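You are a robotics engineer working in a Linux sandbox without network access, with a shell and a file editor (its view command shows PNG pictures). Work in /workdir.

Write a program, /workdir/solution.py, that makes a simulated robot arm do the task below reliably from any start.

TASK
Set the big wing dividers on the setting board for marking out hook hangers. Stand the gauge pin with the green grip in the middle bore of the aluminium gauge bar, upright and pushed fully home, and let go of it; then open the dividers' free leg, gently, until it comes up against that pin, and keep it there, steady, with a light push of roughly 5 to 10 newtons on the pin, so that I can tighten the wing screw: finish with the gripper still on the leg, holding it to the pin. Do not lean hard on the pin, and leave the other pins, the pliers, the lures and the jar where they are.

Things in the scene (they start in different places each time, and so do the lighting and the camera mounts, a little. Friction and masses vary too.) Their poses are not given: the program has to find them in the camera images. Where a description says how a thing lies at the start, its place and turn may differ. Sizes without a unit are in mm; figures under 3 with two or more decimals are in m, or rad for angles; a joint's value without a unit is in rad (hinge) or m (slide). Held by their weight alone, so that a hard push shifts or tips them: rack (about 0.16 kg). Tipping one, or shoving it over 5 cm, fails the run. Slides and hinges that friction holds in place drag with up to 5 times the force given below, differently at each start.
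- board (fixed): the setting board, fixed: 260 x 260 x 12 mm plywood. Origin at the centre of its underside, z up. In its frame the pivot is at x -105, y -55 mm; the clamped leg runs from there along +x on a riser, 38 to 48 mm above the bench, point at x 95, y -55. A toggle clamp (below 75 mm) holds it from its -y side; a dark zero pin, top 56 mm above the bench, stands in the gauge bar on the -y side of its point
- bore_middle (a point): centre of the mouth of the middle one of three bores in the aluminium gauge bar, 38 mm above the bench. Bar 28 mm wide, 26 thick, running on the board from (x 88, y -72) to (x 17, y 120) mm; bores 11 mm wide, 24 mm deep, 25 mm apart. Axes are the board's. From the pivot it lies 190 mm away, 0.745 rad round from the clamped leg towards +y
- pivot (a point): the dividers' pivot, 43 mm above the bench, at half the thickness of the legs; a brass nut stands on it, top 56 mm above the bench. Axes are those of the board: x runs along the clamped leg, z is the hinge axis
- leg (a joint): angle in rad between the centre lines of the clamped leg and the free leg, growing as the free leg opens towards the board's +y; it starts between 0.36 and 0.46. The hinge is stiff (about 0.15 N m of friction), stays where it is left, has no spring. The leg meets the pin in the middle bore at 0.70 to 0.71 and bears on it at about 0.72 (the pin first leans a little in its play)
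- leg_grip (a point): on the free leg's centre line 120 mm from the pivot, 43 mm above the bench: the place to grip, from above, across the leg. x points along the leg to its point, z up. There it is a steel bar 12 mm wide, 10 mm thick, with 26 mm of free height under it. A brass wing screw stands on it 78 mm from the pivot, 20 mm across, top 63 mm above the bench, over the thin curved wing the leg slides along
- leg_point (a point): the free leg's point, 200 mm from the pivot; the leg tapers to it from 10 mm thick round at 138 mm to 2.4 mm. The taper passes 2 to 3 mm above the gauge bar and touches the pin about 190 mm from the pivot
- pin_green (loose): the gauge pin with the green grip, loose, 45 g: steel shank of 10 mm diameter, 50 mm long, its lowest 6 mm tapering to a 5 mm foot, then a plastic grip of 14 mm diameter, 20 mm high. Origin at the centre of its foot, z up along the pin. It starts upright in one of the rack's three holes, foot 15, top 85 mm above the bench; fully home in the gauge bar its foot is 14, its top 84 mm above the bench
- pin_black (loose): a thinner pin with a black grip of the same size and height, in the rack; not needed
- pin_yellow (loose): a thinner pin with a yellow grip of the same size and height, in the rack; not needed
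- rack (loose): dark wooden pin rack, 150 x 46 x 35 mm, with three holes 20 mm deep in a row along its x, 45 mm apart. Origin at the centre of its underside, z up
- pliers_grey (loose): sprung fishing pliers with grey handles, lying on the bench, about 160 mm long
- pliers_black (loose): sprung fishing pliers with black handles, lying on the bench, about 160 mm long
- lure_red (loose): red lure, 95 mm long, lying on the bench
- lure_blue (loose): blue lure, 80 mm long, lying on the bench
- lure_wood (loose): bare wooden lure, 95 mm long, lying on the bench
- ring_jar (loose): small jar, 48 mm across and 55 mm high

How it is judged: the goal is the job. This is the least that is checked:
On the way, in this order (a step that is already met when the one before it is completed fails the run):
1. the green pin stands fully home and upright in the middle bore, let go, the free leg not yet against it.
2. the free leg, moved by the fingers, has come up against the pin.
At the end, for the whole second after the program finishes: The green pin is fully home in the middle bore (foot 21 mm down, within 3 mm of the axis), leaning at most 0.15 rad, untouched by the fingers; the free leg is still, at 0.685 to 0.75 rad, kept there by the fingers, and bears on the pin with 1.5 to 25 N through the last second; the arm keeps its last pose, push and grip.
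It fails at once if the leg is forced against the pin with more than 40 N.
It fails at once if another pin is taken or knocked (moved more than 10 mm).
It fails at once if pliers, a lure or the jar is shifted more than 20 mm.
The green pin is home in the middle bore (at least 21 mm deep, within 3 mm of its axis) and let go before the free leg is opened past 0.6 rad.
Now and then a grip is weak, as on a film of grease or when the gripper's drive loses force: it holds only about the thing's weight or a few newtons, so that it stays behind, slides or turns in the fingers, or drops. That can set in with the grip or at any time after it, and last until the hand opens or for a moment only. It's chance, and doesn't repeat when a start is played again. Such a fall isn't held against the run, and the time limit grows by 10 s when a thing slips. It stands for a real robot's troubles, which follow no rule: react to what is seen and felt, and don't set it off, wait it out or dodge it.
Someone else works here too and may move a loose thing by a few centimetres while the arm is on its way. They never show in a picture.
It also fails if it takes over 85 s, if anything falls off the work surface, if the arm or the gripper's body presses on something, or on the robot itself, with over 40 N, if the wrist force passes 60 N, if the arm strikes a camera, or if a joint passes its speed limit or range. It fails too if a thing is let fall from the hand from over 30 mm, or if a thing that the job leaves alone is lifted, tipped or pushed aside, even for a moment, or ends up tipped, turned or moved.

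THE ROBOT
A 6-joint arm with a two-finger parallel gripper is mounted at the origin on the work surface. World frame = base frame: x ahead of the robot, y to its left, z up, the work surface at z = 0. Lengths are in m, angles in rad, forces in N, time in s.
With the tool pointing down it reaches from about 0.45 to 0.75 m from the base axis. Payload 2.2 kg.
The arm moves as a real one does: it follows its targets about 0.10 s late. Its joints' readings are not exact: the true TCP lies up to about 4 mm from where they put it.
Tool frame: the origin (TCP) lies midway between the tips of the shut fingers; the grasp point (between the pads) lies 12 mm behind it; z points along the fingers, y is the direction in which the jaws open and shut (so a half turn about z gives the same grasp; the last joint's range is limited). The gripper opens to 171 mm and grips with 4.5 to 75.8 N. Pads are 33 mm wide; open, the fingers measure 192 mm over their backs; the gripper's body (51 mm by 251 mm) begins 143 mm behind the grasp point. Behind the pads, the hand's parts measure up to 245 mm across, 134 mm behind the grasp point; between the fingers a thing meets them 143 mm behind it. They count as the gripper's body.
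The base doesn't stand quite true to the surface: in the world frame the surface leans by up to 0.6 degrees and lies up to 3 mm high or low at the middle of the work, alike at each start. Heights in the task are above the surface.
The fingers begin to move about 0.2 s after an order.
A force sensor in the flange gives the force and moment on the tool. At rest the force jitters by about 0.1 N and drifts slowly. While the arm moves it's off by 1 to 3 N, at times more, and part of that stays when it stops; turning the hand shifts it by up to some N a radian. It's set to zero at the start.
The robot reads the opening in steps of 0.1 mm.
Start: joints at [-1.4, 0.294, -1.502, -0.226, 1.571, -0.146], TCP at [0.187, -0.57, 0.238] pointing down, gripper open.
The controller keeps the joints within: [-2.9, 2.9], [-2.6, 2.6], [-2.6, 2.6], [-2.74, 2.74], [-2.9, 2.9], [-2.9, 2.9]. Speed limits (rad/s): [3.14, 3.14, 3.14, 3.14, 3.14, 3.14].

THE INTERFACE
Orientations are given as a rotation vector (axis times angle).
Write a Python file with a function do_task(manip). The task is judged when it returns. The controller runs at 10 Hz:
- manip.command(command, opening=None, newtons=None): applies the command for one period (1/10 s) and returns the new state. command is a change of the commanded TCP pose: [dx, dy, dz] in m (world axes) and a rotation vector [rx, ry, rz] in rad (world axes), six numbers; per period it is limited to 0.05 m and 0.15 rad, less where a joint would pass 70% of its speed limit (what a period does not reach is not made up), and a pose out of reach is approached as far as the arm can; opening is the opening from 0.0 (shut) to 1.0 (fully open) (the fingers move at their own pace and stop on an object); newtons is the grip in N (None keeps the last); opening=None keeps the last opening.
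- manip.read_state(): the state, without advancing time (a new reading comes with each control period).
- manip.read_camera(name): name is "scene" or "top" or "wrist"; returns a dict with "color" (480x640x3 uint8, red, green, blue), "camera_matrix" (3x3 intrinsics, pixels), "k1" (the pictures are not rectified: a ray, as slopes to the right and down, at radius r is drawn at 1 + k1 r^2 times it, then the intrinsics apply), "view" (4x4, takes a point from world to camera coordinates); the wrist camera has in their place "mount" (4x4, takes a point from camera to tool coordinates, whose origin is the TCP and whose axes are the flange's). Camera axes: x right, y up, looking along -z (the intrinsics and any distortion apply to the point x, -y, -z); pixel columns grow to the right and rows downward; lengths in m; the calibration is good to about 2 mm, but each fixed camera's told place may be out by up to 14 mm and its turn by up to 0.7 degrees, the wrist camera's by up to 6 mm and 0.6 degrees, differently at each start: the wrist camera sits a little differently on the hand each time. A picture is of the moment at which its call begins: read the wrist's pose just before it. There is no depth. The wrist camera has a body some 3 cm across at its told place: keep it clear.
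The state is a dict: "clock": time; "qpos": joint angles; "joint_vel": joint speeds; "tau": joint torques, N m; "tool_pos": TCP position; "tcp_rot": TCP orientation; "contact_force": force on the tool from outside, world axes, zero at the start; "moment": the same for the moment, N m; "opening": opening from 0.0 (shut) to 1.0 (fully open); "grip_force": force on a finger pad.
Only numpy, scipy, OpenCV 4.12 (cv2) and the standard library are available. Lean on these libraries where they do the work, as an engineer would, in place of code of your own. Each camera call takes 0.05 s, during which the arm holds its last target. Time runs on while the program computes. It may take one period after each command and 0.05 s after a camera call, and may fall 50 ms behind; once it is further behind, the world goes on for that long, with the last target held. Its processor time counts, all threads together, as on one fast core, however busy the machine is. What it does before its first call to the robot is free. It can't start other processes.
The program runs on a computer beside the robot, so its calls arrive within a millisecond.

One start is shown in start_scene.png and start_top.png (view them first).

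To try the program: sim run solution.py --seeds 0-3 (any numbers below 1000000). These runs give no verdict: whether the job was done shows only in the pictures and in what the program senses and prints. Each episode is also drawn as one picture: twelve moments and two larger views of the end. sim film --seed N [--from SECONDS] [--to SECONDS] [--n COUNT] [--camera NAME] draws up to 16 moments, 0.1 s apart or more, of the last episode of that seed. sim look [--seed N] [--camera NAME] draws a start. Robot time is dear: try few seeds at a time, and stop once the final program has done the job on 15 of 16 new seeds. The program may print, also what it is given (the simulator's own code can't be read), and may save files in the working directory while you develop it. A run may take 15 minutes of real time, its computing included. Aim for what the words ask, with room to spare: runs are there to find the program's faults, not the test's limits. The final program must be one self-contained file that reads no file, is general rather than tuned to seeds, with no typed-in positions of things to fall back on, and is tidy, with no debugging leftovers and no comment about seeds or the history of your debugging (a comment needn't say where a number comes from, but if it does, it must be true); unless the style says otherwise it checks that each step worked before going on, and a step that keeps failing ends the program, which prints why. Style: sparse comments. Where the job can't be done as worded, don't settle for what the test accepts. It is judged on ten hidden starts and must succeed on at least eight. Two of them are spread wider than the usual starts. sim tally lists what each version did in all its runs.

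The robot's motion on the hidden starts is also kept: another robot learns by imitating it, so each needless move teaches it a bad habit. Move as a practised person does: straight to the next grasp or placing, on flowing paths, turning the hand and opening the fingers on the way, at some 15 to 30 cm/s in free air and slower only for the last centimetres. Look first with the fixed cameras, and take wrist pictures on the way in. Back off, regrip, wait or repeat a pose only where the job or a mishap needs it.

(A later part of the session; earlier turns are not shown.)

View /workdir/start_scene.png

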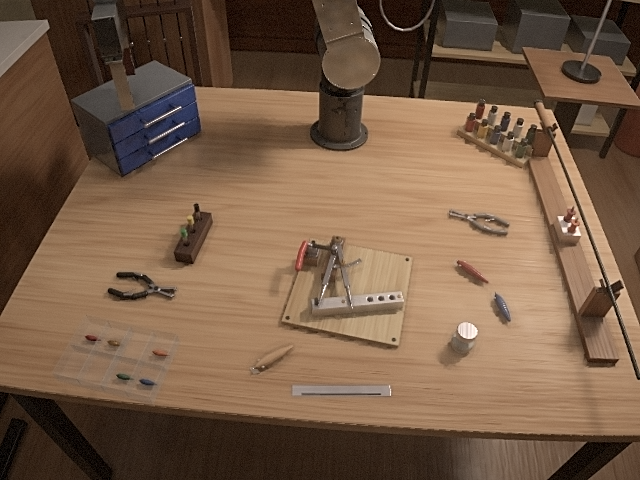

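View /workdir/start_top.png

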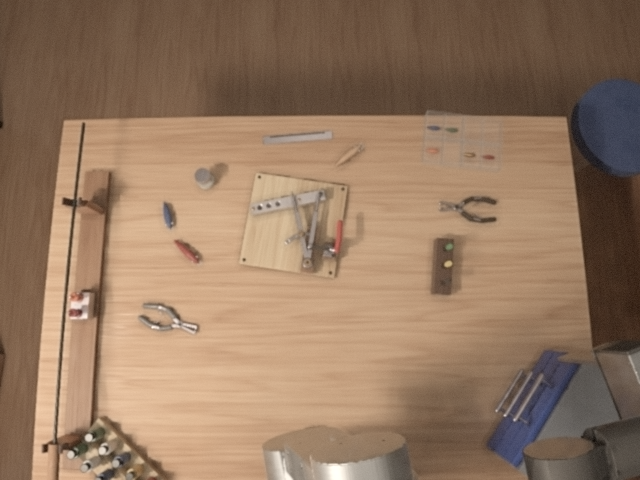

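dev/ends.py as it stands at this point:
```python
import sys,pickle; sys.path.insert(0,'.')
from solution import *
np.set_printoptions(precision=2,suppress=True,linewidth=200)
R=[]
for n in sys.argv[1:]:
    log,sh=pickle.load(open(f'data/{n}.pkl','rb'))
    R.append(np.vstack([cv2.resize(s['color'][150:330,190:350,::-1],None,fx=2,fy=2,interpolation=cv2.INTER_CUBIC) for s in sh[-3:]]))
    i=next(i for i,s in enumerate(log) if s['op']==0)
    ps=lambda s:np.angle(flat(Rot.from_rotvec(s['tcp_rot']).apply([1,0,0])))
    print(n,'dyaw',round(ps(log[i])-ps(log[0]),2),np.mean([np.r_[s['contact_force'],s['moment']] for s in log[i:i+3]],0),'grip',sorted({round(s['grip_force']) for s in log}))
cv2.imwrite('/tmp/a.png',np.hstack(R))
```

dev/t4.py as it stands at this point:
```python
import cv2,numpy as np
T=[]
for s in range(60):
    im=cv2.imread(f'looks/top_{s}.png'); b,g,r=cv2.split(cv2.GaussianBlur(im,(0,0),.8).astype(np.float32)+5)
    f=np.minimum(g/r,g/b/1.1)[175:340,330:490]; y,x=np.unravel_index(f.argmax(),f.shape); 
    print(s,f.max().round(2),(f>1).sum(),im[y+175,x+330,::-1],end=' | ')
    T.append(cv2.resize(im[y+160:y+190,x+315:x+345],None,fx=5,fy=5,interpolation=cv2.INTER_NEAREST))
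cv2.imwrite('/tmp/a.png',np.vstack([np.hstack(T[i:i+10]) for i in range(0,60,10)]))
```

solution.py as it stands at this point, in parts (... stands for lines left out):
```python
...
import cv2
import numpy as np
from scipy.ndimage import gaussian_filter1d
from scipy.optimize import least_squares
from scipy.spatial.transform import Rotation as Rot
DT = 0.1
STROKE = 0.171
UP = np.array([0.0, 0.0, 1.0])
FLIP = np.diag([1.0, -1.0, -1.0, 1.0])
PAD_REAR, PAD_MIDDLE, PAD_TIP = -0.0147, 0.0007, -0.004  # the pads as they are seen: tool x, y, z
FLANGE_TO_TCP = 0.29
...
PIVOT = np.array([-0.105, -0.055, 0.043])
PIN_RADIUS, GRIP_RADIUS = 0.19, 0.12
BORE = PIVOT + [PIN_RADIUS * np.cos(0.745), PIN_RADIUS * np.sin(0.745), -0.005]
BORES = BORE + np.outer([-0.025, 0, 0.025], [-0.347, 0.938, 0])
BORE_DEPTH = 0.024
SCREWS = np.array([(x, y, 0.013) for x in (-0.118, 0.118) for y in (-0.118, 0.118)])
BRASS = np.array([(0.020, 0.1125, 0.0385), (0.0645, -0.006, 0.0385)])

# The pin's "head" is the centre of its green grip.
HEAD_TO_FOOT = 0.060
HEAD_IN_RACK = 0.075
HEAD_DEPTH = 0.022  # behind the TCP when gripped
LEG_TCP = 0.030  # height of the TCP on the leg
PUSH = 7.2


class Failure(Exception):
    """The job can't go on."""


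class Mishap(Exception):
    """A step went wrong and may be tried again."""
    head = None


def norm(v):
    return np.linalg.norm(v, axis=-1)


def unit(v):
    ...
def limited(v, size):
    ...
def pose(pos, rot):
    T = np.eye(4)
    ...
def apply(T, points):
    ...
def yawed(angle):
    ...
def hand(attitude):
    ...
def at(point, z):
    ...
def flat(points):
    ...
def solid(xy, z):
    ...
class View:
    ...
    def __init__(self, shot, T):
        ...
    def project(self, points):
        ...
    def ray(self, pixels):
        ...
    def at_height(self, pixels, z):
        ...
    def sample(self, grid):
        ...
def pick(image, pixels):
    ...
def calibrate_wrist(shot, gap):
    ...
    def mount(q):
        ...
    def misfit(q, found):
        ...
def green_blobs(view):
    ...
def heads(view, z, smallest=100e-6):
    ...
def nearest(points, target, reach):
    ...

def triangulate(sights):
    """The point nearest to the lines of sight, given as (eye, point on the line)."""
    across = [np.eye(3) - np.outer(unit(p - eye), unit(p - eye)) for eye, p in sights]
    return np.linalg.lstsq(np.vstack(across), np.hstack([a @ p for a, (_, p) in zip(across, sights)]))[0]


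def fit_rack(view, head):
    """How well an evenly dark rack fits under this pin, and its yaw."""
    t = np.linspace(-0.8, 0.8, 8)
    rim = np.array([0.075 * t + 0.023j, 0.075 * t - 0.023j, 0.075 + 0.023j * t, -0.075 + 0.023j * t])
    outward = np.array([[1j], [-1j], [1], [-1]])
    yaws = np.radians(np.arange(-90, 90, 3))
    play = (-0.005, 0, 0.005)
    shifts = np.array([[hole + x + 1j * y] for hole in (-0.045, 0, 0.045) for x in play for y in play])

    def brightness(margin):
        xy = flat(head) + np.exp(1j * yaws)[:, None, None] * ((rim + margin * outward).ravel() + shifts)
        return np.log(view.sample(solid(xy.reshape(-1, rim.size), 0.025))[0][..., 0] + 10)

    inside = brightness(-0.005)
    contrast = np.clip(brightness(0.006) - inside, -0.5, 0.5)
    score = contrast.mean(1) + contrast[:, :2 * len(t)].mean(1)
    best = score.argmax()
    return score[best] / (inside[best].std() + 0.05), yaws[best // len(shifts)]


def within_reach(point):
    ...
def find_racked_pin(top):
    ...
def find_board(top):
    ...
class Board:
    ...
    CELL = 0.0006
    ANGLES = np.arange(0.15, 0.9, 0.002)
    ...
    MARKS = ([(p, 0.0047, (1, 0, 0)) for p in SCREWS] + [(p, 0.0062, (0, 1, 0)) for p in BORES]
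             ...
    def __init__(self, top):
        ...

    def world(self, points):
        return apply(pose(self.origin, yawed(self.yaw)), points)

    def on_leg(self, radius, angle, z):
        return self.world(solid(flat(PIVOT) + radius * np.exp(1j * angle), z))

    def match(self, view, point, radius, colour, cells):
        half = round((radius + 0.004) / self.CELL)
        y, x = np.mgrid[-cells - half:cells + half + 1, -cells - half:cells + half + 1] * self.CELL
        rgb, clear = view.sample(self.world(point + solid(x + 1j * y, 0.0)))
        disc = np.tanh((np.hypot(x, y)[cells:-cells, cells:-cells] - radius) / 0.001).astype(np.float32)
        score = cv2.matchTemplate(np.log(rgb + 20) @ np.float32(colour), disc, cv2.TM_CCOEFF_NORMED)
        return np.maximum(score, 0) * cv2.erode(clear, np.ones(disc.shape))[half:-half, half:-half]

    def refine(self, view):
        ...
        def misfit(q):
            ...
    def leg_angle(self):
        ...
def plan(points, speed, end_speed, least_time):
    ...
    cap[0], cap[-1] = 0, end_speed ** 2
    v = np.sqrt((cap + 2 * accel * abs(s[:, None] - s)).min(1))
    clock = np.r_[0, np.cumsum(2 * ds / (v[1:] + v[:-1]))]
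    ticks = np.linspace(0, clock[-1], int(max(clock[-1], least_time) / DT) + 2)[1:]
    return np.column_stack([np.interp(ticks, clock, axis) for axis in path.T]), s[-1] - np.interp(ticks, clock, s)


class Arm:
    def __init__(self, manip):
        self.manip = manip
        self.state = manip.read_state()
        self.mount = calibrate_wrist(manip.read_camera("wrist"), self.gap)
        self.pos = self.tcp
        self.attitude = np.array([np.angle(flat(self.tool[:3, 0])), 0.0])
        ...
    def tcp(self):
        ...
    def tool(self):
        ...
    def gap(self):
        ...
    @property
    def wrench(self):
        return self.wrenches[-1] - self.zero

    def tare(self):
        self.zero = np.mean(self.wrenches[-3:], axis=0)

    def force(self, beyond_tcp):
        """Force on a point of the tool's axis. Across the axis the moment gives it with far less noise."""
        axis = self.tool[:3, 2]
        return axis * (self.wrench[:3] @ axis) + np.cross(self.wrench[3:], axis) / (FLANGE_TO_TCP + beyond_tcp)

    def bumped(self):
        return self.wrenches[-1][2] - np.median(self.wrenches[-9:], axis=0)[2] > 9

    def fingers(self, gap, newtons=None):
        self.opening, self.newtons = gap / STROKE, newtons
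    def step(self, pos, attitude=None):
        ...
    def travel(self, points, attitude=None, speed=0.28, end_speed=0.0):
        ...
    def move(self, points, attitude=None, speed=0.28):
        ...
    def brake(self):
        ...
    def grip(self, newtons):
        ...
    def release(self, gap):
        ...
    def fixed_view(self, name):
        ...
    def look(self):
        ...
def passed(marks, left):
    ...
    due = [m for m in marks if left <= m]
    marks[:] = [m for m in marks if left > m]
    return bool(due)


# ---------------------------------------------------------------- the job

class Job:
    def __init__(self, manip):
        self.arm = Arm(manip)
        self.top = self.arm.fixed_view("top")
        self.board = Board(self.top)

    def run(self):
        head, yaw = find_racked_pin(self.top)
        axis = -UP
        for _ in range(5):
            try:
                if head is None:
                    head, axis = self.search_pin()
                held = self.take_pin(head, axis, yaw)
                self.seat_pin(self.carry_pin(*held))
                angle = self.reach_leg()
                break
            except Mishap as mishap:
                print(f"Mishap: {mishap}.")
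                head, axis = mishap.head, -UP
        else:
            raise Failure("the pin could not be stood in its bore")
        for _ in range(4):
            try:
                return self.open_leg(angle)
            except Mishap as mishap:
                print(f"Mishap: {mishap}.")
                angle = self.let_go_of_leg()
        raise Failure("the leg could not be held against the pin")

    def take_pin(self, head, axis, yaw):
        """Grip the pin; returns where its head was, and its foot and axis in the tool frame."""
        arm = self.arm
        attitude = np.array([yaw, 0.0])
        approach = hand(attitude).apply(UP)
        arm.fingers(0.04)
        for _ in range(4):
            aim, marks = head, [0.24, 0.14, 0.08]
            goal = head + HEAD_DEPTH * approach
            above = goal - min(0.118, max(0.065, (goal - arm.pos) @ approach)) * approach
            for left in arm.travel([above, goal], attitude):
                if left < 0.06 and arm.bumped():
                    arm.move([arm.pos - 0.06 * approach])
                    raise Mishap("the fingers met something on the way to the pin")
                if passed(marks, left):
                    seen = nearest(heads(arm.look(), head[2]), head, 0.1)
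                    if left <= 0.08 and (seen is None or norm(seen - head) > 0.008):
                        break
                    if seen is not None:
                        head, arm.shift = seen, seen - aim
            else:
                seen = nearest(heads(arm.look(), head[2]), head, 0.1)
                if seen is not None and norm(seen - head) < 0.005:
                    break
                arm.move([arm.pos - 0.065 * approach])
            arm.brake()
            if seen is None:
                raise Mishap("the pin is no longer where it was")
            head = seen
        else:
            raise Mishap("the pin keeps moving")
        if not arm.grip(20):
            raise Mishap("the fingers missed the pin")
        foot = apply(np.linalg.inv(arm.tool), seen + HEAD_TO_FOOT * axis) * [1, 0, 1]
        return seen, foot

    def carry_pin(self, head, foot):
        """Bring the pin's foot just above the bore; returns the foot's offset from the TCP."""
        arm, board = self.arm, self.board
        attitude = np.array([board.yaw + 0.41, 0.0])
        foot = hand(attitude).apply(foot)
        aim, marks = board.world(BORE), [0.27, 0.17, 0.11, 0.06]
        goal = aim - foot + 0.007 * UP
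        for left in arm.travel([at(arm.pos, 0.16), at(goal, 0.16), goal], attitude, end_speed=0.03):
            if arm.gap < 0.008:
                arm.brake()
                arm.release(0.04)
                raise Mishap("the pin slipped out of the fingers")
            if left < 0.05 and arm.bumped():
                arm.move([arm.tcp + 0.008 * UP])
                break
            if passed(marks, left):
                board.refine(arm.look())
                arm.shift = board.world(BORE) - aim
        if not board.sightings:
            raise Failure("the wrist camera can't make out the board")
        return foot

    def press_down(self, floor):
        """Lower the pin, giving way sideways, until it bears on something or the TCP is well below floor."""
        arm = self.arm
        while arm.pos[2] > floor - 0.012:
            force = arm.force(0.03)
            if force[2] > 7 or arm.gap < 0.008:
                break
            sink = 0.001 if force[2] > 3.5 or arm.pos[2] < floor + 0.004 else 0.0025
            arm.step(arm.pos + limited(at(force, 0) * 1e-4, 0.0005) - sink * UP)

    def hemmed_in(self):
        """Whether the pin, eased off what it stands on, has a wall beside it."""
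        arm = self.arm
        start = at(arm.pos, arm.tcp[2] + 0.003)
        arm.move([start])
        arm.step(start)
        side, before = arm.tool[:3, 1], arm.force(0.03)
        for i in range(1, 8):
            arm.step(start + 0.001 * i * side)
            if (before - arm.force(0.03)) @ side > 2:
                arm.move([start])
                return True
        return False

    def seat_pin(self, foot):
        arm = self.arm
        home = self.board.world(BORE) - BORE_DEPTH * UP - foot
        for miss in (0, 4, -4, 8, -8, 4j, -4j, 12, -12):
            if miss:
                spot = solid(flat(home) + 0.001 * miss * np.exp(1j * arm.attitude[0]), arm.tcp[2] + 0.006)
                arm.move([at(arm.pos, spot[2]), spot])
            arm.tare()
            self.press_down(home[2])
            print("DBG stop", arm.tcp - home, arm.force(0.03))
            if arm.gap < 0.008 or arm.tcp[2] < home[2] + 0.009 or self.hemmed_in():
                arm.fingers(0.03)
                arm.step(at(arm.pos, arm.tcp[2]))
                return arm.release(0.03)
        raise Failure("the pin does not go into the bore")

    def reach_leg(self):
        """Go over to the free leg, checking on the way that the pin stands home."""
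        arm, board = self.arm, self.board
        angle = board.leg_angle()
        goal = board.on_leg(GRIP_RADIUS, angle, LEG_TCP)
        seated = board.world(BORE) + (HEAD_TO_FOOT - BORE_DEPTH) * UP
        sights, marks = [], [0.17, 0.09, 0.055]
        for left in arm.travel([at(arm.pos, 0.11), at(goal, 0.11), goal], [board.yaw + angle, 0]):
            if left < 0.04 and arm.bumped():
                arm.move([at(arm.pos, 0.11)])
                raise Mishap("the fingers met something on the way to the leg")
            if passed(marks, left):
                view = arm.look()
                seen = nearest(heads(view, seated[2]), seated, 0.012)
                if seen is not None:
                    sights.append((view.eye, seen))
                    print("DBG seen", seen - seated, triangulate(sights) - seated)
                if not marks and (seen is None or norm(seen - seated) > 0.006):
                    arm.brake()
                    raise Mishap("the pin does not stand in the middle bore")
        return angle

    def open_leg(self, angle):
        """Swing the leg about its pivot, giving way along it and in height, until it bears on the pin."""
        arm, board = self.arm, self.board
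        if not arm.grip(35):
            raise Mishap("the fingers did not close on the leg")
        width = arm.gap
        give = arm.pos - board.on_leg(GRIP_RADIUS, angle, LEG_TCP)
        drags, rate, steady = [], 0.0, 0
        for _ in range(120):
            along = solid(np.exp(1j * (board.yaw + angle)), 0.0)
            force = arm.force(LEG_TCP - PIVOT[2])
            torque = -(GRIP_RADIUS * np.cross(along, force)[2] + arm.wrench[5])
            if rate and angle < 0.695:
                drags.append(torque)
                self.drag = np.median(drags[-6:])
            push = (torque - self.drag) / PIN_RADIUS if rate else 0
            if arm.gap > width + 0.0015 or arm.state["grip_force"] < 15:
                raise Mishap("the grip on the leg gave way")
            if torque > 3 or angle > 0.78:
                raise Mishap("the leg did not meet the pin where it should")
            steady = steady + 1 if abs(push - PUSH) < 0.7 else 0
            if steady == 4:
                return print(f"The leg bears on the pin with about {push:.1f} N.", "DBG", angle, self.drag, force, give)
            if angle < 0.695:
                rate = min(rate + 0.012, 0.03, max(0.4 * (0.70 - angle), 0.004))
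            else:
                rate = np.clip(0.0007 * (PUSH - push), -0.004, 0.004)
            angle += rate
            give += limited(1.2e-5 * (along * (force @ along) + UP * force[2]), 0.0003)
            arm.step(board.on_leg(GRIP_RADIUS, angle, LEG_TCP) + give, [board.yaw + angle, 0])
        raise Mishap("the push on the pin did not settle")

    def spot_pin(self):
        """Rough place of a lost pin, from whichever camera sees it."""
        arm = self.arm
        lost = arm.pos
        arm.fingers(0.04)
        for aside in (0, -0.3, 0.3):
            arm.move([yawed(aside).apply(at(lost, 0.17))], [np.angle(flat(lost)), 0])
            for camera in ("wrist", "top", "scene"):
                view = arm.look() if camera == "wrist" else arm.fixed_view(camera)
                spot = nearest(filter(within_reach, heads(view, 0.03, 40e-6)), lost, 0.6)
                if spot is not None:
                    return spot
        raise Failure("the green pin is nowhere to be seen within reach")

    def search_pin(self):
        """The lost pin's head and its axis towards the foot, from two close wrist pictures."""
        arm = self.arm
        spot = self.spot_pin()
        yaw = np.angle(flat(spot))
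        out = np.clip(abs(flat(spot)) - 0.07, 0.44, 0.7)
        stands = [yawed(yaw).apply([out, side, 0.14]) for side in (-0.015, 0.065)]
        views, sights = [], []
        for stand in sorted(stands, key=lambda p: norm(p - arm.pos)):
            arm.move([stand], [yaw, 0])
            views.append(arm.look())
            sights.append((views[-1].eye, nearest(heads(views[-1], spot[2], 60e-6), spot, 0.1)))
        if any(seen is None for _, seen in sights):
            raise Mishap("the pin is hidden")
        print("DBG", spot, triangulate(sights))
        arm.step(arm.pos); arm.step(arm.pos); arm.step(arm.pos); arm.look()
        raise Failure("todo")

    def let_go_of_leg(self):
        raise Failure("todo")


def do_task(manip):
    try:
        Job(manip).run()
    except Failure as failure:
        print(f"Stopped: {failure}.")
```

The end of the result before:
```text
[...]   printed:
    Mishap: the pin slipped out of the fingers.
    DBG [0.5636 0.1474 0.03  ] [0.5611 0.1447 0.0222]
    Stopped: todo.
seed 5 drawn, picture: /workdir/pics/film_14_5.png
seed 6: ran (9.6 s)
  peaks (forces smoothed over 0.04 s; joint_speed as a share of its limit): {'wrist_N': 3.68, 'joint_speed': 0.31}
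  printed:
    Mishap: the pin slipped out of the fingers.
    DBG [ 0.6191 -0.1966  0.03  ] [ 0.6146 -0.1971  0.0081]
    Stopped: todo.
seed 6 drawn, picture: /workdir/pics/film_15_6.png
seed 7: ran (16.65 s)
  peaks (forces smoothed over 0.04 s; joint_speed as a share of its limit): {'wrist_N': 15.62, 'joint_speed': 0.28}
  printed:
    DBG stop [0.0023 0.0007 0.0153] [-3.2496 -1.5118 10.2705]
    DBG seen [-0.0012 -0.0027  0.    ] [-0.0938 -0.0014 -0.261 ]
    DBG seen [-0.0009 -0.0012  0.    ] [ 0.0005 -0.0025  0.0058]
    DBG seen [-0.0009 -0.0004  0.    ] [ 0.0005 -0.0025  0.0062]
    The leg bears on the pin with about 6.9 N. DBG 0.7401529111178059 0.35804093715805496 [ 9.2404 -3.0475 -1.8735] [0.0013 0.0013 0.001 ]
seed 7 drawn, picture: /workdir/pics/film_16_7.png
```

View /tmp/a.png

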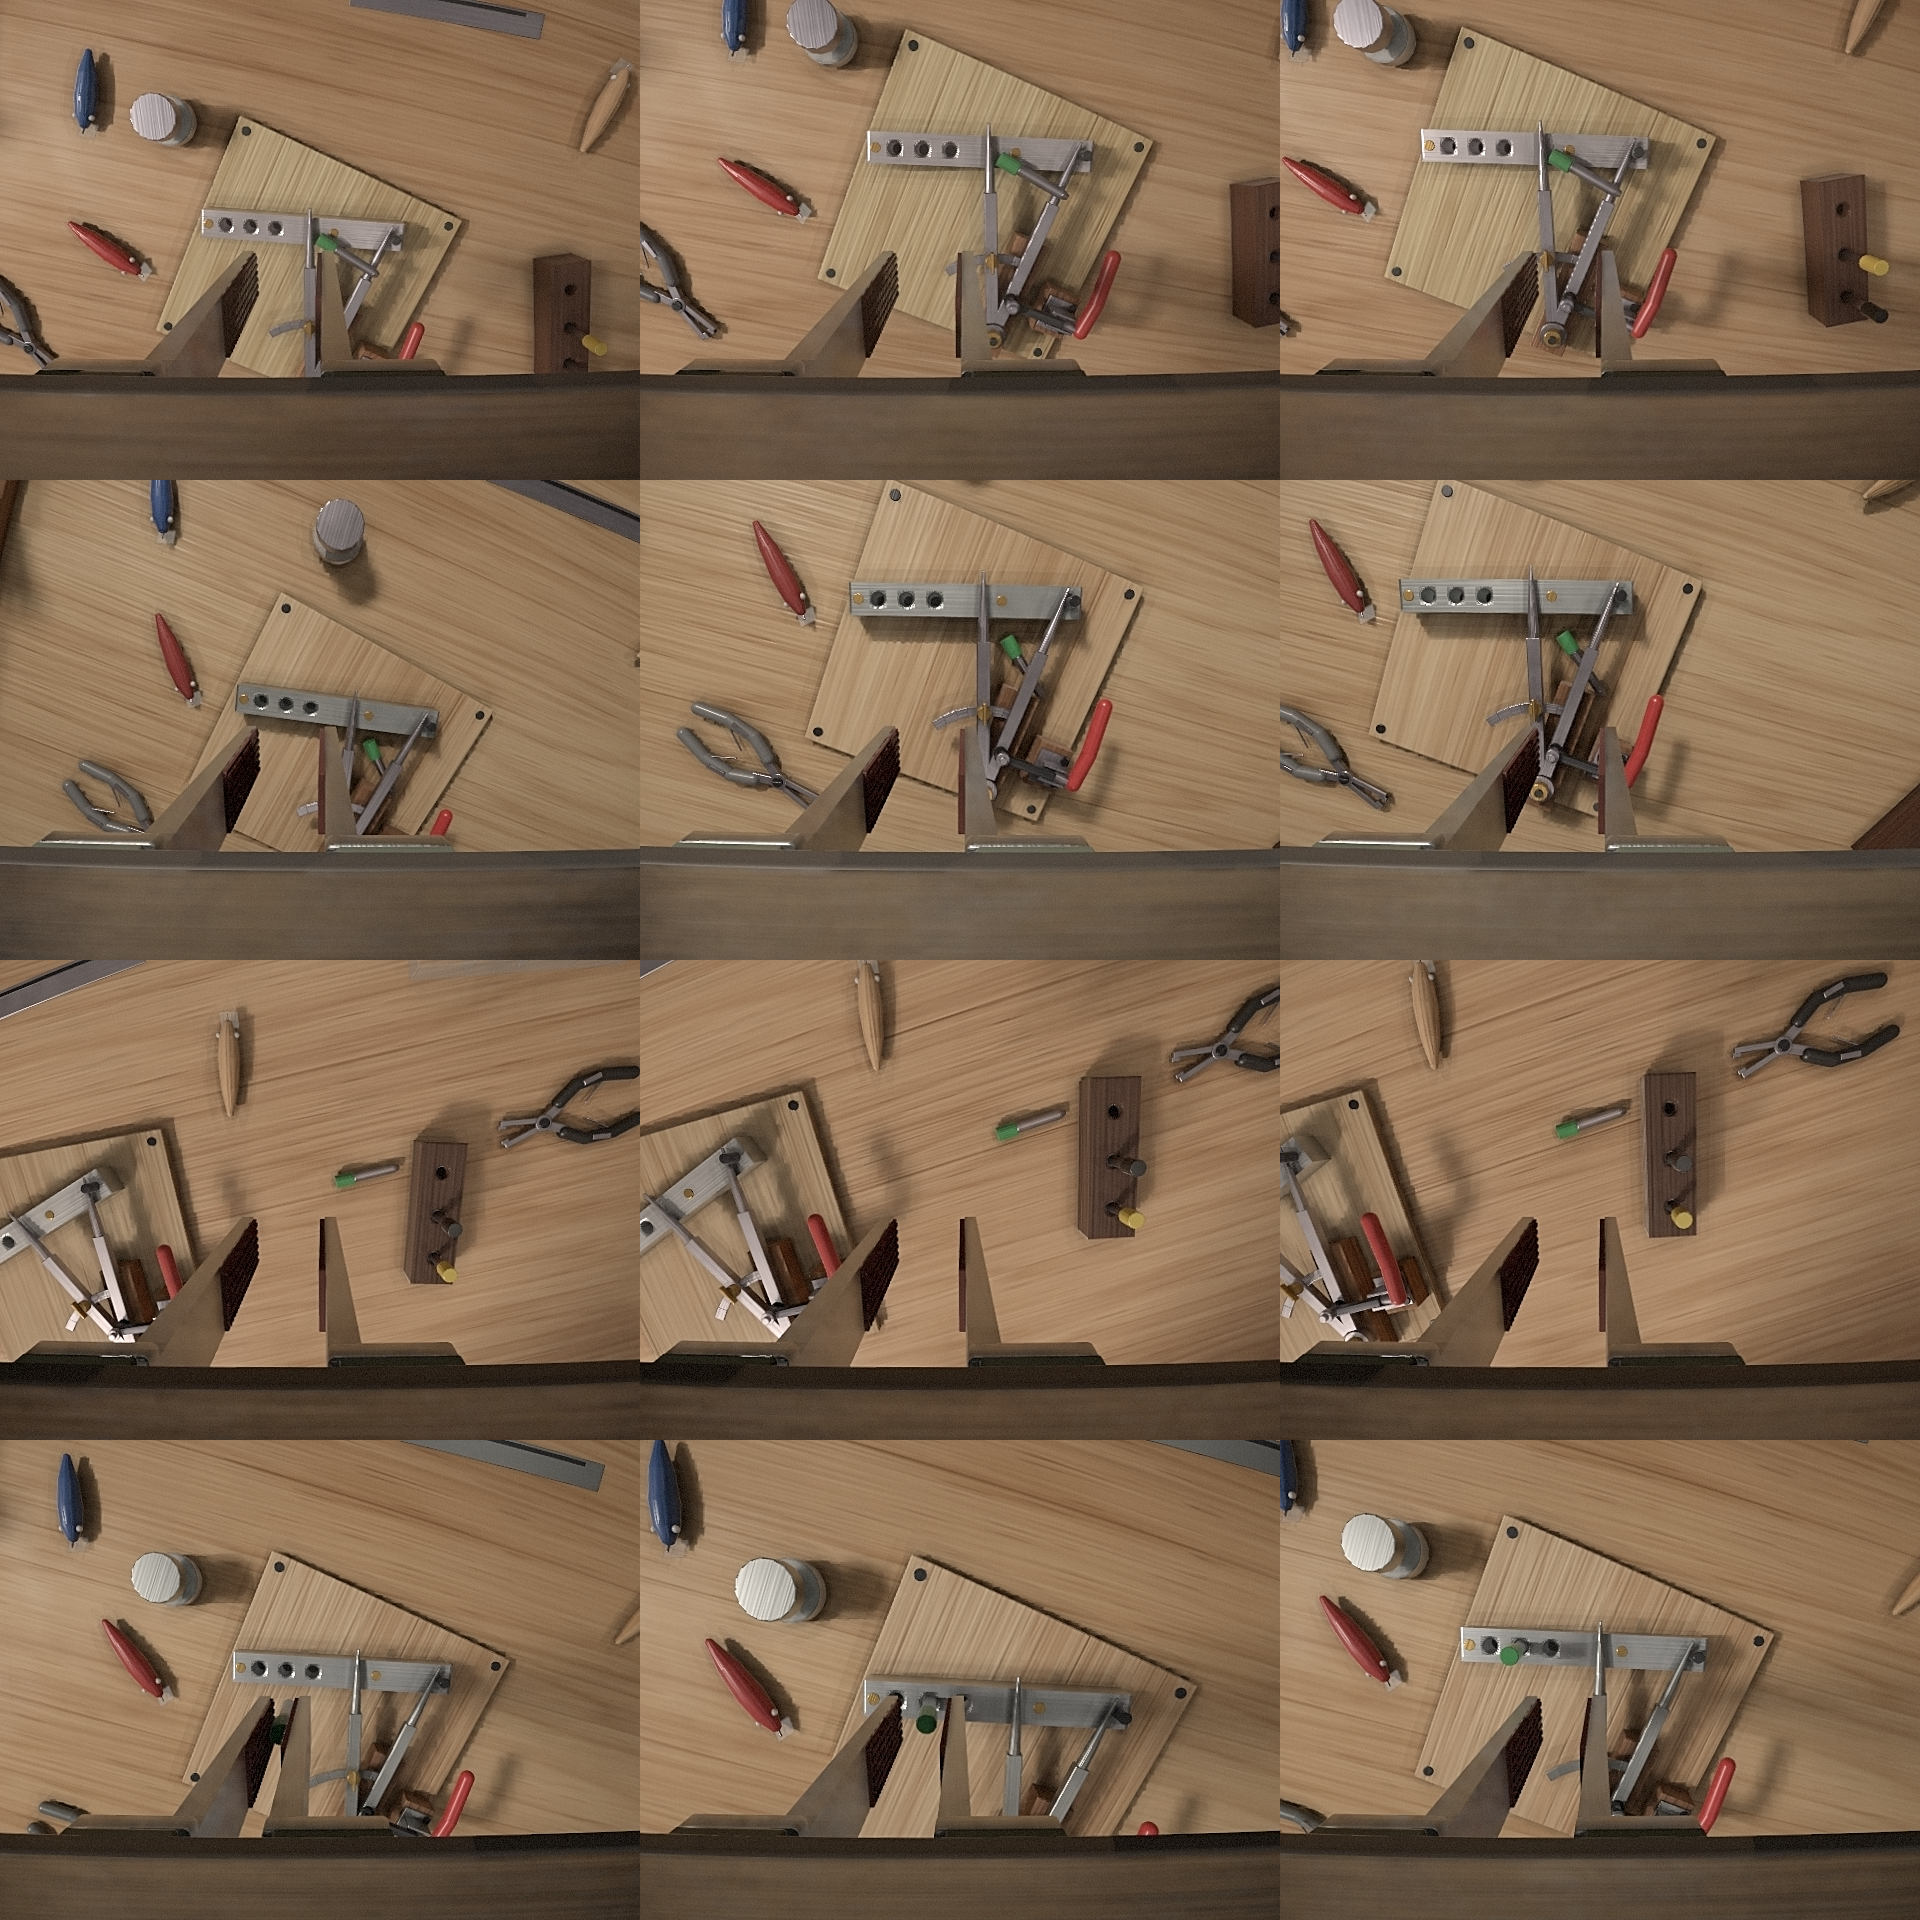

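```bash
cd /workdir; python3 - <<'E'
s=open('solution.py').read()
def rep(a,b):
    global s
    assert s.count(a)==1,a
    s=s.replace(a,b)
rep('''tried again."""
    head = None
''','''tried again."""
''')
rep("LEG_TCP = 0.030  # height of the TCP on the leg\nPUSH = 7.2","\nLEG_TCP = 0.030  # height of the TCP on the leg\nLEG_START, LEG_FREE = 0.41, 0.695  # the leg's usual first angle; the angle up to which it is clear of the pin\nPUSH = 7.5")
rep('''    def force(self, beyond_tcp):
        """Force on a point of the tool's axis. Across the axis the moment gives it with far less noise."""
        axis = self.tool[:3, 2]
        return axis * (self.wrench[:3] @ axis) + np.cross(self.wrench[3:], axis) / (FLANGE_TO_TCP + beyond_tcp)
''','''    def force(self, offset):
        """Force acting at an offset from the TCP. Across the lever the moment gives it with far less noise."""
        lever = FLANGE_TO_TCP * self.tool[:3, 2] + offset
        return (lever * (self.wrench[:3] @ lever) + np.cross(self.wrench[3:], lever)) / (lever @ lever)
''')
rep('''def fit_rack(view, head):''','''def pin_axis(views, head):
    """Direction from head to foot of a fallen pin: the one whose outline shows best in the pictures."""
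    azimuth, rise = np.radians(np.mgrid[0:360:2, -72.6:45:2.5].reshape(2, -1))
    axes = solid(np.cos(rise) * np.exp(1j * azimuth), np.sin(rise))
    score = -0.1 * abs(rise - np.radians(-2.6))  # how it lies on a flat surface
    for view in views:
        across = unit(np.cross(axes, head - view.eye))

        def colours(lengths, side):
            grid = head + np.array(lengths)[:, None] * axes[:, None] + side * across[:, None]
            return np.log(view.sample(grid)[0] + 20)

        shank = np.linspace(0.013, 0.052, 9)
        for side in (-1, 1):
            inside = colours(shank, side * 0.0038)
            score += np.tanh(2 * norm((inside - colours(shank, side * 0.0062)).mean(1)))
            greenness = (colours([-0.008, 0.008], side * 0.0055) - colours([-0.012, 0.012], side * 0.004)) @ [-1, 1, 0]
            score += 2 * greenness.mean(1) + 2 * (inside @ [-1, 0, 1]).mean(1)
    return axes[score.argmax()]


def fit_rack(view, head):''')
rep('''    def match(self, view''','''    def fittings(self):
        """Points on top of the bar, the legs, the wing and the clamp."""
        lines = [((0.088 + d, -0.072 + 0.37 * d, 0.038), (0.017 + d, 0.12 + 0.37 * d, 0.038)) for d in (-0.013, 0.013)]
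        lines += [((-0.08, -0.055, 0.065), (-0.08, -0.12, 0.065)), ((-0.08, -0.12, 0.075), (0.02, -0.12, 0.075))]
        radii = np.linspace(0, 0.2, 30)
        return np.vstack([self.world(np.linspace(a, b, 30)) for a, b in lines]
                         + [self.on_leg(radii, angle, 0.048) for angle in (0, LEG_START)]
                         + [self.on_leg(0.078, np.linspace(0, 0.9, 10), PIVOT[2])])

    def match(self, view''')
rep('''class Arm:''','''def arm_can(pos, attitude):
    """Whether the arm reaches a pose with its wrist well above the bench and its last joint in range."""
    x, _, z = hand(attitude).as_matrix().T
    wrist = pos - 0.3176 * z
    if abs(flat(wrist)) < 0.25:
        return False
    outward = solid(np.exp(1j * (np.angle(flat(wrist)) - np.arcsin(0.0874 / abs(flat(wrist))))), 0.0)
    link = unit((z @ outward) * UP - z[2] * outward)
    forearm_end = wrist - 0.2224 * link
    stretch = np.hypot(forearm_end @ outward, forearm_end[2] - 0.319)
    return 0.18 < stretch < 0.58 and forearm_end[2] > 0.16 and abs(np.arctan2(np.cross(link, x) @ z, link @ x)) < 2.8


def arm_can_go(start, end):
    return all(arm_can(p[:3], p[3:]) for p in np.linspace(np.hstack(end), np.hstack(start), 15))


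class Arm:''')
s=s[:s.index("class Job:")]+'''class Job:
    def __init__(self, manip):
        self.arm = Arm(manip)
        self.top = self.arm.fixed_view("top")
        self.board = Board(self.top)
        self.drag = 0.0

    def run(self):
        for attempt in range(5):
            try:
                held = self.recover_pin() if attempt else self.take_standing(*find_racked_pin(self.top))
                if held:
                    self.seat_pin(self.carry_pin(*held))
                if not held or self.arm.attitude[1]:
                    self.survey_board()
                angle = self.reach_leg()
                break
            except Mishap as mishap:
                print(f"Mishap: {mishap}.")
        else:
            raise Failure("the pin could not be stood in its bore")
        for attempt in range(4):
            try:
                return self.open_leg(self.let_go_of_leg() if attempt else angle)
            except Mishap as mishap:
                print(f"Mishap: {mishap}.")
        raise Failure("the leg could not be held against the pin")

    def take_standing(self, head, yaw):
        """Grip the upright pin. Returns its foot in the tool frame and the attitude for seating it."""
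        arm = self.arm
        arm.fingers(0.04)
        for _ in range(4):
            aim, marks, goal = head, [0.22, 0.14, 0.08], head - HEAD_DEPTH * UP
            for left in arm.travel([goal + np.clip(arm.pos[2] - goal[2], 0.065, 0.118) * UP, goal], [yaw, 0]):
                if left < 0.06 and arm.bumped():
                    raise Mishap("the fingers met something on the way to the pin")
                if passed(marks, left):
                    seen = nearest(heads(arm.look(), head[2]), head, 0.1)
                    if not marks and (seen is None or norm(seen - head) > 0.008):
                        break
                    if seen is not None:
                        head, arm.shift = seen, seen - aim
            else:
                seen = nearest(heads(arm.look(), head[2]), head, 0.1)
                if seen is None or norm(seen - head) < 0.006:  # the hand's shadow may hide it here
                    return self.grip_pin(head, -UP, 20), [self.board.yaw + LEG_START, 0.0]
                arm.move([arm.pos + 0.065 * UP])
            arm.brake()
            if seen is None:
                raise Mishap("the pin is no longer where it was")
            head = seen
        raise Mishap("the pin keeps moving")

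    def take_lying(self, head, axis):
        """Grip a fallen pin with the pads' low corners, tilted so that the hand can stand it up."""
        arm = self.arm
        goal, attitude, upright = self.plan_tilted_grip(head, axis)
        approach = hand(attitude).apply(UP)
        arm.fingers(0.026)
        arm.move([goal - 0.12 * approach, goal - 0.03 * approach], attitude)
        view = arm.look()
        seen = nearest(heads(view, head[2], 60e-6), head, 0.012)
        if seen is None:
            raise Mishap("the pin is no longer where it lay")
        ray = unit(seen - view.eye)
        seen = view.eye + ray * ((head - view.eye) @ ray)
        for i, point in enumerate(np.linspace(arm.pos, goal + seen - head, 18)):
            arm.step(point)
            if i < 4:
                arm.tare()
            elif arm.wrench[2] > 3:
                arm.step(arm.tcp + 0.0005 * UP)
                break
        foot = self.grip_pin(seen, axis, 40)
        for _ in arm.travel([arm.pos + 0.04 * UP], speed=0.05, end_speed=0.05):
            if arm.wrench[2] < -10:
                arm.release(0.026)
                raise Failure("the pin is caught under something")
        return foot, upright

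    def plan_tilted_grip(self, head, axis):
        arm, fittings = self.arm, self.board.fittings()
        for point in head + np.outer([0, 0.015, 0.03, 0.045], axis):
            if np.any((abs(flat(fittings - point)) < 0.008) & (fittings[:, 2] > point[2] + 0.012)):
                raise Failure("the pin lies under the dividers")
        lean, azimuth = np.arccos(-axis[2]), np.angle(flat(axis))
        over_bore = self.board.world(BORE) + 0.04 * UP
        for sign in (-1, 1):  # -1 has the camera above the fingers at the bore
            yaw = np.angle(flat(head)) + np.angle(sign * flat(axis) / flat(head))
            for tilt in lean * np.array([0.45, 0.38, 0.52, 0.3, 0.6, 0.24]):
                corner = -0.0165 * solid(np.cos(tilt) * np.exp(1j * azimuth), np.sin(tilt))
                goal, attitude = head - 0.009 * UP - corner, np.array([yaw, sign * tilt])
                x, y, z = hand(attitude).inv().apply(fittings - goal).T
                if np.any((abs(x) < 0.017) & (abs(y) < 0.022) & (z < -0.005)):
                    continue
                if not arm_can_go((arm.pos, arm.attitude), (goal, attitude)):
                    continue
                for turn in sorted(np.arange(-3, 3.1, 0.2), key=abs):
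                    upright = attitude + [turn, -sign * lean]
                    if arm_can(over_bore, upright) and arm_can_go((at(goal, 0.15), attitude), (at(over_bore, 0.18), upright)):
                        return goal, attitude, upright
        raise Failure("the pin lies where the hand can't stand it up")

    def grip_pin(self, head, axis, newtons):
        arm = self.arm
        if not arm.grip(newtons):
            raise Mishap("the fingers missed the pin")
        return hand(arm.attitude).inv().apply(head + HEAD_TO_FOOT * axis - arm.pos) * [1, 0, 1]

    def carry_pin(self, foot, attitude):
        """Bring the pin's foot just above the bore. Returns the foot's offset from the TCP."""
        arm, board = self.arm, self.board
        board.sightings.clear()
        foot = hand(attitude).apply(foot)
        aim, marks = board.world(BORE), [0.26, 0.17, 0.11, 0.06]
        goal, height = aim - foot + 0.007 * UP, 0.122 - foot[2]
        for left in arm.travel([at(arm.pos, height), at(goal, height), goal], attitude, end_speed=0.03):
            if arm.gap < 0.008:
                raise Mishap("the pin slipped out of the fingers")
            if arm.state["grip_force"] < 12:
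                arm.fingers(0, 40)
            if left < 0.05 and arm.bumped():
                arm.move([at(arm.pos, arm.tcp[2] + 0.008)], speed=0.03)
                break
            if passed(marks, left):
                board.refine(arm.look())
                arm.shift = board.world(BORE) - aim
        if not board.sightings:
            raise Failure("the wrist camera can't make out the board")
        return foot

    def seat_pin(self, foot):
        """Push the pin home and let go. If it has shifted in the fingers, feel around for the bore."""
        arm = self.arm
        home = self.board.world(BORE) - BORE_DEPTH * UP - foot
        for miss in (0, 4, -4, 8, -8, 4j, -4j, 12, -12):
            if miss:
                spot = solid(flat(home) + 0.001 * miss * np.exp(1j * arm.attitude[0]), arm.tcp[2] + 0.003)
                arm.move([spot], speed=0.03)
            arm.tare()
            self.press_down(home[2], foot)
            print("DBG stop", miss, arm.tcp - home, arm.force(foot))
            if arm.gap < 0.008 or arm.tcp[2] < home[2] + 0.009 or self.hemmed_in(foot):
                arm.fingers(0.03)
                arm.step(at(arm.pos, arm.tcp[2]))
                return arm.release(0.03)
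        raise Failure("the pin does not go into the bore")

    def press_down(self, floor, foot):
        """Lower the pin, giving way sideways, until it bears on something or the TCP is well below floor."""
        arm = self.arm
        while arm.pos[2] > floor - 0.011:
            force = arm.force(foot)
            if force[2] > 7 or arm.gap < 0.008:
                break
            sink = 0.001 if force[2] > 3.5 or arm.pos[2] < floor + 0.006 else 0.0025
            arm.step(arm.pos + limited(at(force, 0) * 1e-4, 0.0005) - sink * UP)

    def hemmed_in(self, foot):
        """Whether the pin, eased off what it stands on, has a wall beside it."""
        arm = self.arm
        start = at(arm.pos, arm.tcp[2] + 0.003)
        arm.move([start])
        arm.step(start)
        side, before = arm.tool[:3, 1], arm.force(foot)
        for i in range(1, 8):
            arm.step(start + 0.001 * i * side)
            if (before - arm.force(foot)) @ side > 2:
                arm.move([start])
                self.press_down(start[2], foot)
                return True
        return False

    def spot_pin(self):
        """Rough place of a lost pin, from whichever camera sees it."""
        arm = self.arm
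        arm.brake()
        arm.release(0.03)
        lost = arm.pos
        for aside in (0, -0.3, 0.3):
            yaw = np.angle(flat(lost)) if aside or arm.attitude[1] else arm.attitude[0]
            if arm.attitude[1]:
                arm.move([at(lost, 0.15)])
            arm.move([yawed(aside).apply(at(lost, 0.15))], [yaw, 0])
            for camera in ("wrist", "top", "scene"):
                view = arm.look() if camera == "wrist" else arm.fixed_view(camera)
                spot = nearest(filter(within_reach, heads(view, 0.04, 40e-6)), lost, 0.6)
                if spot is not None:
                    return view, spot
        raise Failure("the green pin is nowhere to be seen within reach")

    def recover_pin(self):
        """Find the pin after a mishap and grip it again. Returns None if it already stands in its bore."""
        arm = self.arm
        view, spot = self.spot_pin()
        head = view.at_height(view.project(spot), HEAD_IN_RACK)
        if norm(head - self.racked) < 0.005:
            return self.take_standing(head, arm.attitude[0])
        yaw, out = np.angle(flat(spot)), np.clip(abs(flat(spot)) - 0.07, 0.44, 0.7)
        stands = [yawed(yaw).apply([out, side, 0.14]) for side in (-0.025, 0.075)]
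        views, sights = [], []
        for stand in sorted(stands, key=lambda p: norm(p - arm.pos)):
            arm.move([stand], [yaw, 0])
            views.append(arm.look())
            sights.append((views[-1].eye, nearest(heads(views[-1], spot[2], 60e-6), spot, 0.1)))
        if any(seen is None for _, seen in sights):
            raise Mishap("the pin is hidden")
        head = triangulate(sights)
        print("DBG found", head)
        if norm(head - self.board.world(SEATED)) < 0.01:
            return None
        if head[2] > 0.066:
            return self.take_standing(head, fit_rack(views[-1], head)[1] if norm(head - self.racked) < 0.12 else yaw)
        return self.take_lying(head, pin_axis(views, head))

    def survey_board(self):
        arm, board = self.arm, self.board
        if arm.pos[2] < 0.12:
            arm.move([at(arm.pos, 0.12)])
        arm.move([board.on_leg(0.09, LEG_START, 0.13)], [board.yaw + LEG_START, 0])
        board.sightings.clear()
        board.refine(arm.look())
        if not board.sightings:
            raise Failure("the wrist camera can't make out the board")

    def reach_leg(self):
        """Go over to the free leg, checking on the way that the pin stands in its bore. Returns the leg's angle."""
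        arm, board = self.arm, self.board
        angle = board.leg_angle()
        goal, seated, marks = board.on_leg(GRIP_RADIUS, angle, LEG_TCP), board.world(SEATED), [0.08]
        arm.fingers(0.03)
        for left in arm.travel([at(arm.pos, max(arm.pos[2], 0.11)), at(goal, 0.11), goal], [board.yaw + angle, 0]):
            if left < 0.04 and arm.bumped():
                raise Mishap("the fingers met something on the way to the leg")
            if passed(marks, left) and nearest(heads(arm.look(), seated[2]), seated, 0.007) is None:
                raise Mishap("the pin does not stand in the middle bore")
        return angle

    def open_leg(self, angle):
        """Swing the leg about its pivot, giving way along it and in height, until it bears on the pin."""
        arm, board = self.arm, self.board
        if not arm.grip(35):
            raise Mishap("the fingers did not close on the leg")
        give = arm.pos - board.on_leg(GRIP_RADIUS, angle, LEG_TCP)
        drags, rate, steady = [], 0.0, 0
        for _ in range(100):
            along = solid(np.exp(1j * (board.yaw + angle)), 0.0)
            force = arm.force((PIVOT[2] - LEG_TCP) * UP)
            torque = -(GRIP_RADIUS * np.cross(along, force)[2] + arm.wrench[5])
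            if rate and angle < LEG_FREE:
                drags.append(torque)
                self.drag = np.clip(np.median(drags[-6:]), 0.1, 0.9)
            push = (torque - self.drag) / PIN_RADIUS  # what the hinge's friction does not take
            if arm.gap > 0.014:
                raise Mishap("the grip on the leg gave way")
            if torque > 3 or angle > 0.79:
                raise Mishap("the leg did not meet the pin where it should")
            steady = steady + 1 if abs(push - PUSH) < 0.7 and angle > LEG_FREE else 0
            if steady == 3:
                if arm.state["grip_force"] < 20:
                    raise Mishap("the grip on the leg is too weak to last")
                print("DBG", angle, self.drag, force, give, "byF", (-(GRIP_RADIUS * np.cross(along, arm.wrench[:3])[2] + arm.wrench[5]) - self.drag) / PIN_RADIUS)
                return print(f"Done: the leg is held to the pin with about {push:.1f} N.")
            if angle < LEG_FREE:
                rate = min(rate + 0.012, 0.03, max(0.4 * (LEG_FREE - angle), 0.005))
            else:
                rate = np.clip(0.001 * (PUSH - push), -0.004, 0.004)
            angle += rate
            give += limited(1.2e-5 * (along * (force @ along) + UP * force[2]), 0.0003)
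            arm.step(board.on_leg(GRIP_RADIUS, angle, LEG_TCP) + give, [board.yaw + angle, 0])
        raise Mishap("the push on the pin did not settle")

    def let_go_of_leg(self):
        """Open the fingers and ease back for a fresh grip. Returns the angle at which they then stand."""
        arm, board = self.arm, self.board
        angle = min(arm.attitude[0] - board.yaw - 0.02, LEG_FREE + 0.01)
        arm.fingers(0.03)
        arm.move([board.on_leg(GRIP_RADIUS, angle, LEG_TCP)], [board.yaw + angle, 0])
        arm.release(0.03)
        return angle


def do_task(manip):
    try:
        Job(manip).run()
    except Failure as failure:
        print(f"Stopped: {failure}.")
'''
rep('''        self.top = self.arm.fixed_view("top")
        self.board = Board(self.top)
''','''        top = self.arm.fixed_view("top")
        self.board = Board(top)
        self.racked, self.rack_yaw = find_racked_pin(top)
''')
rep("self.take_standing(*find_racked_pin(self.top))","self.take_standing(self.racked, self.rack_yaw)")
rep('''hide it here
''','''hide it here
                    self.racked = head
''')
rep("HEAD_DEPTH = 0.022  # behind the TCP when gripped\n","HEAD_DEPTH = 0.022  # behind the TCP when gripped\nSEATED = BORE + (HEAD_TO_FOOT - BORE_DEPTH) * UP\n")
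open('solution.py','w').write(s)
E
cat > dev/t7.py <<'E'
import sys,pickle,time; sys.path.insert(0,'.')
from solution import *
np.set_printoptions(precision=3,suppress=True,linewidth=200)
T=[]
for n in('d_4','d_5','d_6'):
    log,sh=pickle.load(open(f'data/{n}.pkl','rb')); M=calibrate_wrist(sh[0],.171)
    V=[View(s,pose(s['state']['tool_pos'],Rot.from_rotvec(s['state']['tcp_rot']))@M) for s in sh[-3:-1]]
    h=triangulate([(v.eye,heads(v,.03)[0]) for v in V]); t=time.time(); a=pin_axis(V,h); print(h,a,np.degrees(np.arcsin(a[2])),time.time()-t)
    v=V[0]; im=cv2.resize(v.rgb[...,::-1],None,fx=4,fy=4); p=(v.project(np.array([h,h+.06*a]))*4+1.5).astype(int); cv2.line(im,p[0],p[1],(0,0,255),1); T.append(im[p[0,1]-280:p[0,1]+280,p[0,0]-280:p[0,0]+280])
    j=Job.__new__(Job); j.board=Board(View(sh[1],np.linalg.inv(sh[1]['view'])@FLIP)); [j.board.refine(v) for v in V]
    j.arm=type('A',(),dict(pos=log[-1]['tool_pos'],attitude=np.array([np.angle(flat(h)),0])))
    try: t=time.time(); print(j.plan_tilted_grip(h,a),time.time()-t)
    except Failure as f: print(f)
cv2.imwrite('/tmp/a.png',np.hstack(T))
for h in([.45,-.2,.007],[.6,-.2,.007],[.68,-.25,.007],[.55,.2,.019]):
    r=''
    for az in np.arange(0,6.28,.26):
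        try: g=j.plan_tilted_grip(np.array(h),unit(solid(np.exp(1j*az),-.045))); r+='A' if g[1][1]<0 else 'B'
        except Failure: r+='.'
    print(h,r)
E
python3 dev/t7.py
```

View /tmp/a.png

```text
[0.625 0.118 0.05 ] [-0.137  0.975 -0.175] -10.099999999999994 0.07866239547729492
(array([0.623, 0.131, 0.051]), array([-1.431, -0.628]), array([-1.431,  0.767])) 0.0031461715698242188
[0.561 0.145 0.022] [-0.668 -0.742 -0.045] -2.5999999999999943 0.07921624183654785
the pin lies under the dividers
[ 0.615 -0.197  0.008] [-0.    -0.996 -0.089] -5.099999999999994 0.07627630233764648
(array([ 0.615, -0.21 ,  0.009]), array([ 1.571, -0.667]), array([1.571, 0.815])) 0.0027077198028564453
[0.45, -0.2, 0.007] AAAAAAAAAAAAAAAAAAAAABBAA
[0.6, -0.2, 0.007] AAAAAAAAAAAAAAAAAAAAAABBA
[0.68, -0.25, 0.007] AAAAAAA........AAAAAAABBA
[0.55, 0.2, 0.019] BBAAAAAAAAAAAAAAAAAAAAAAB
```

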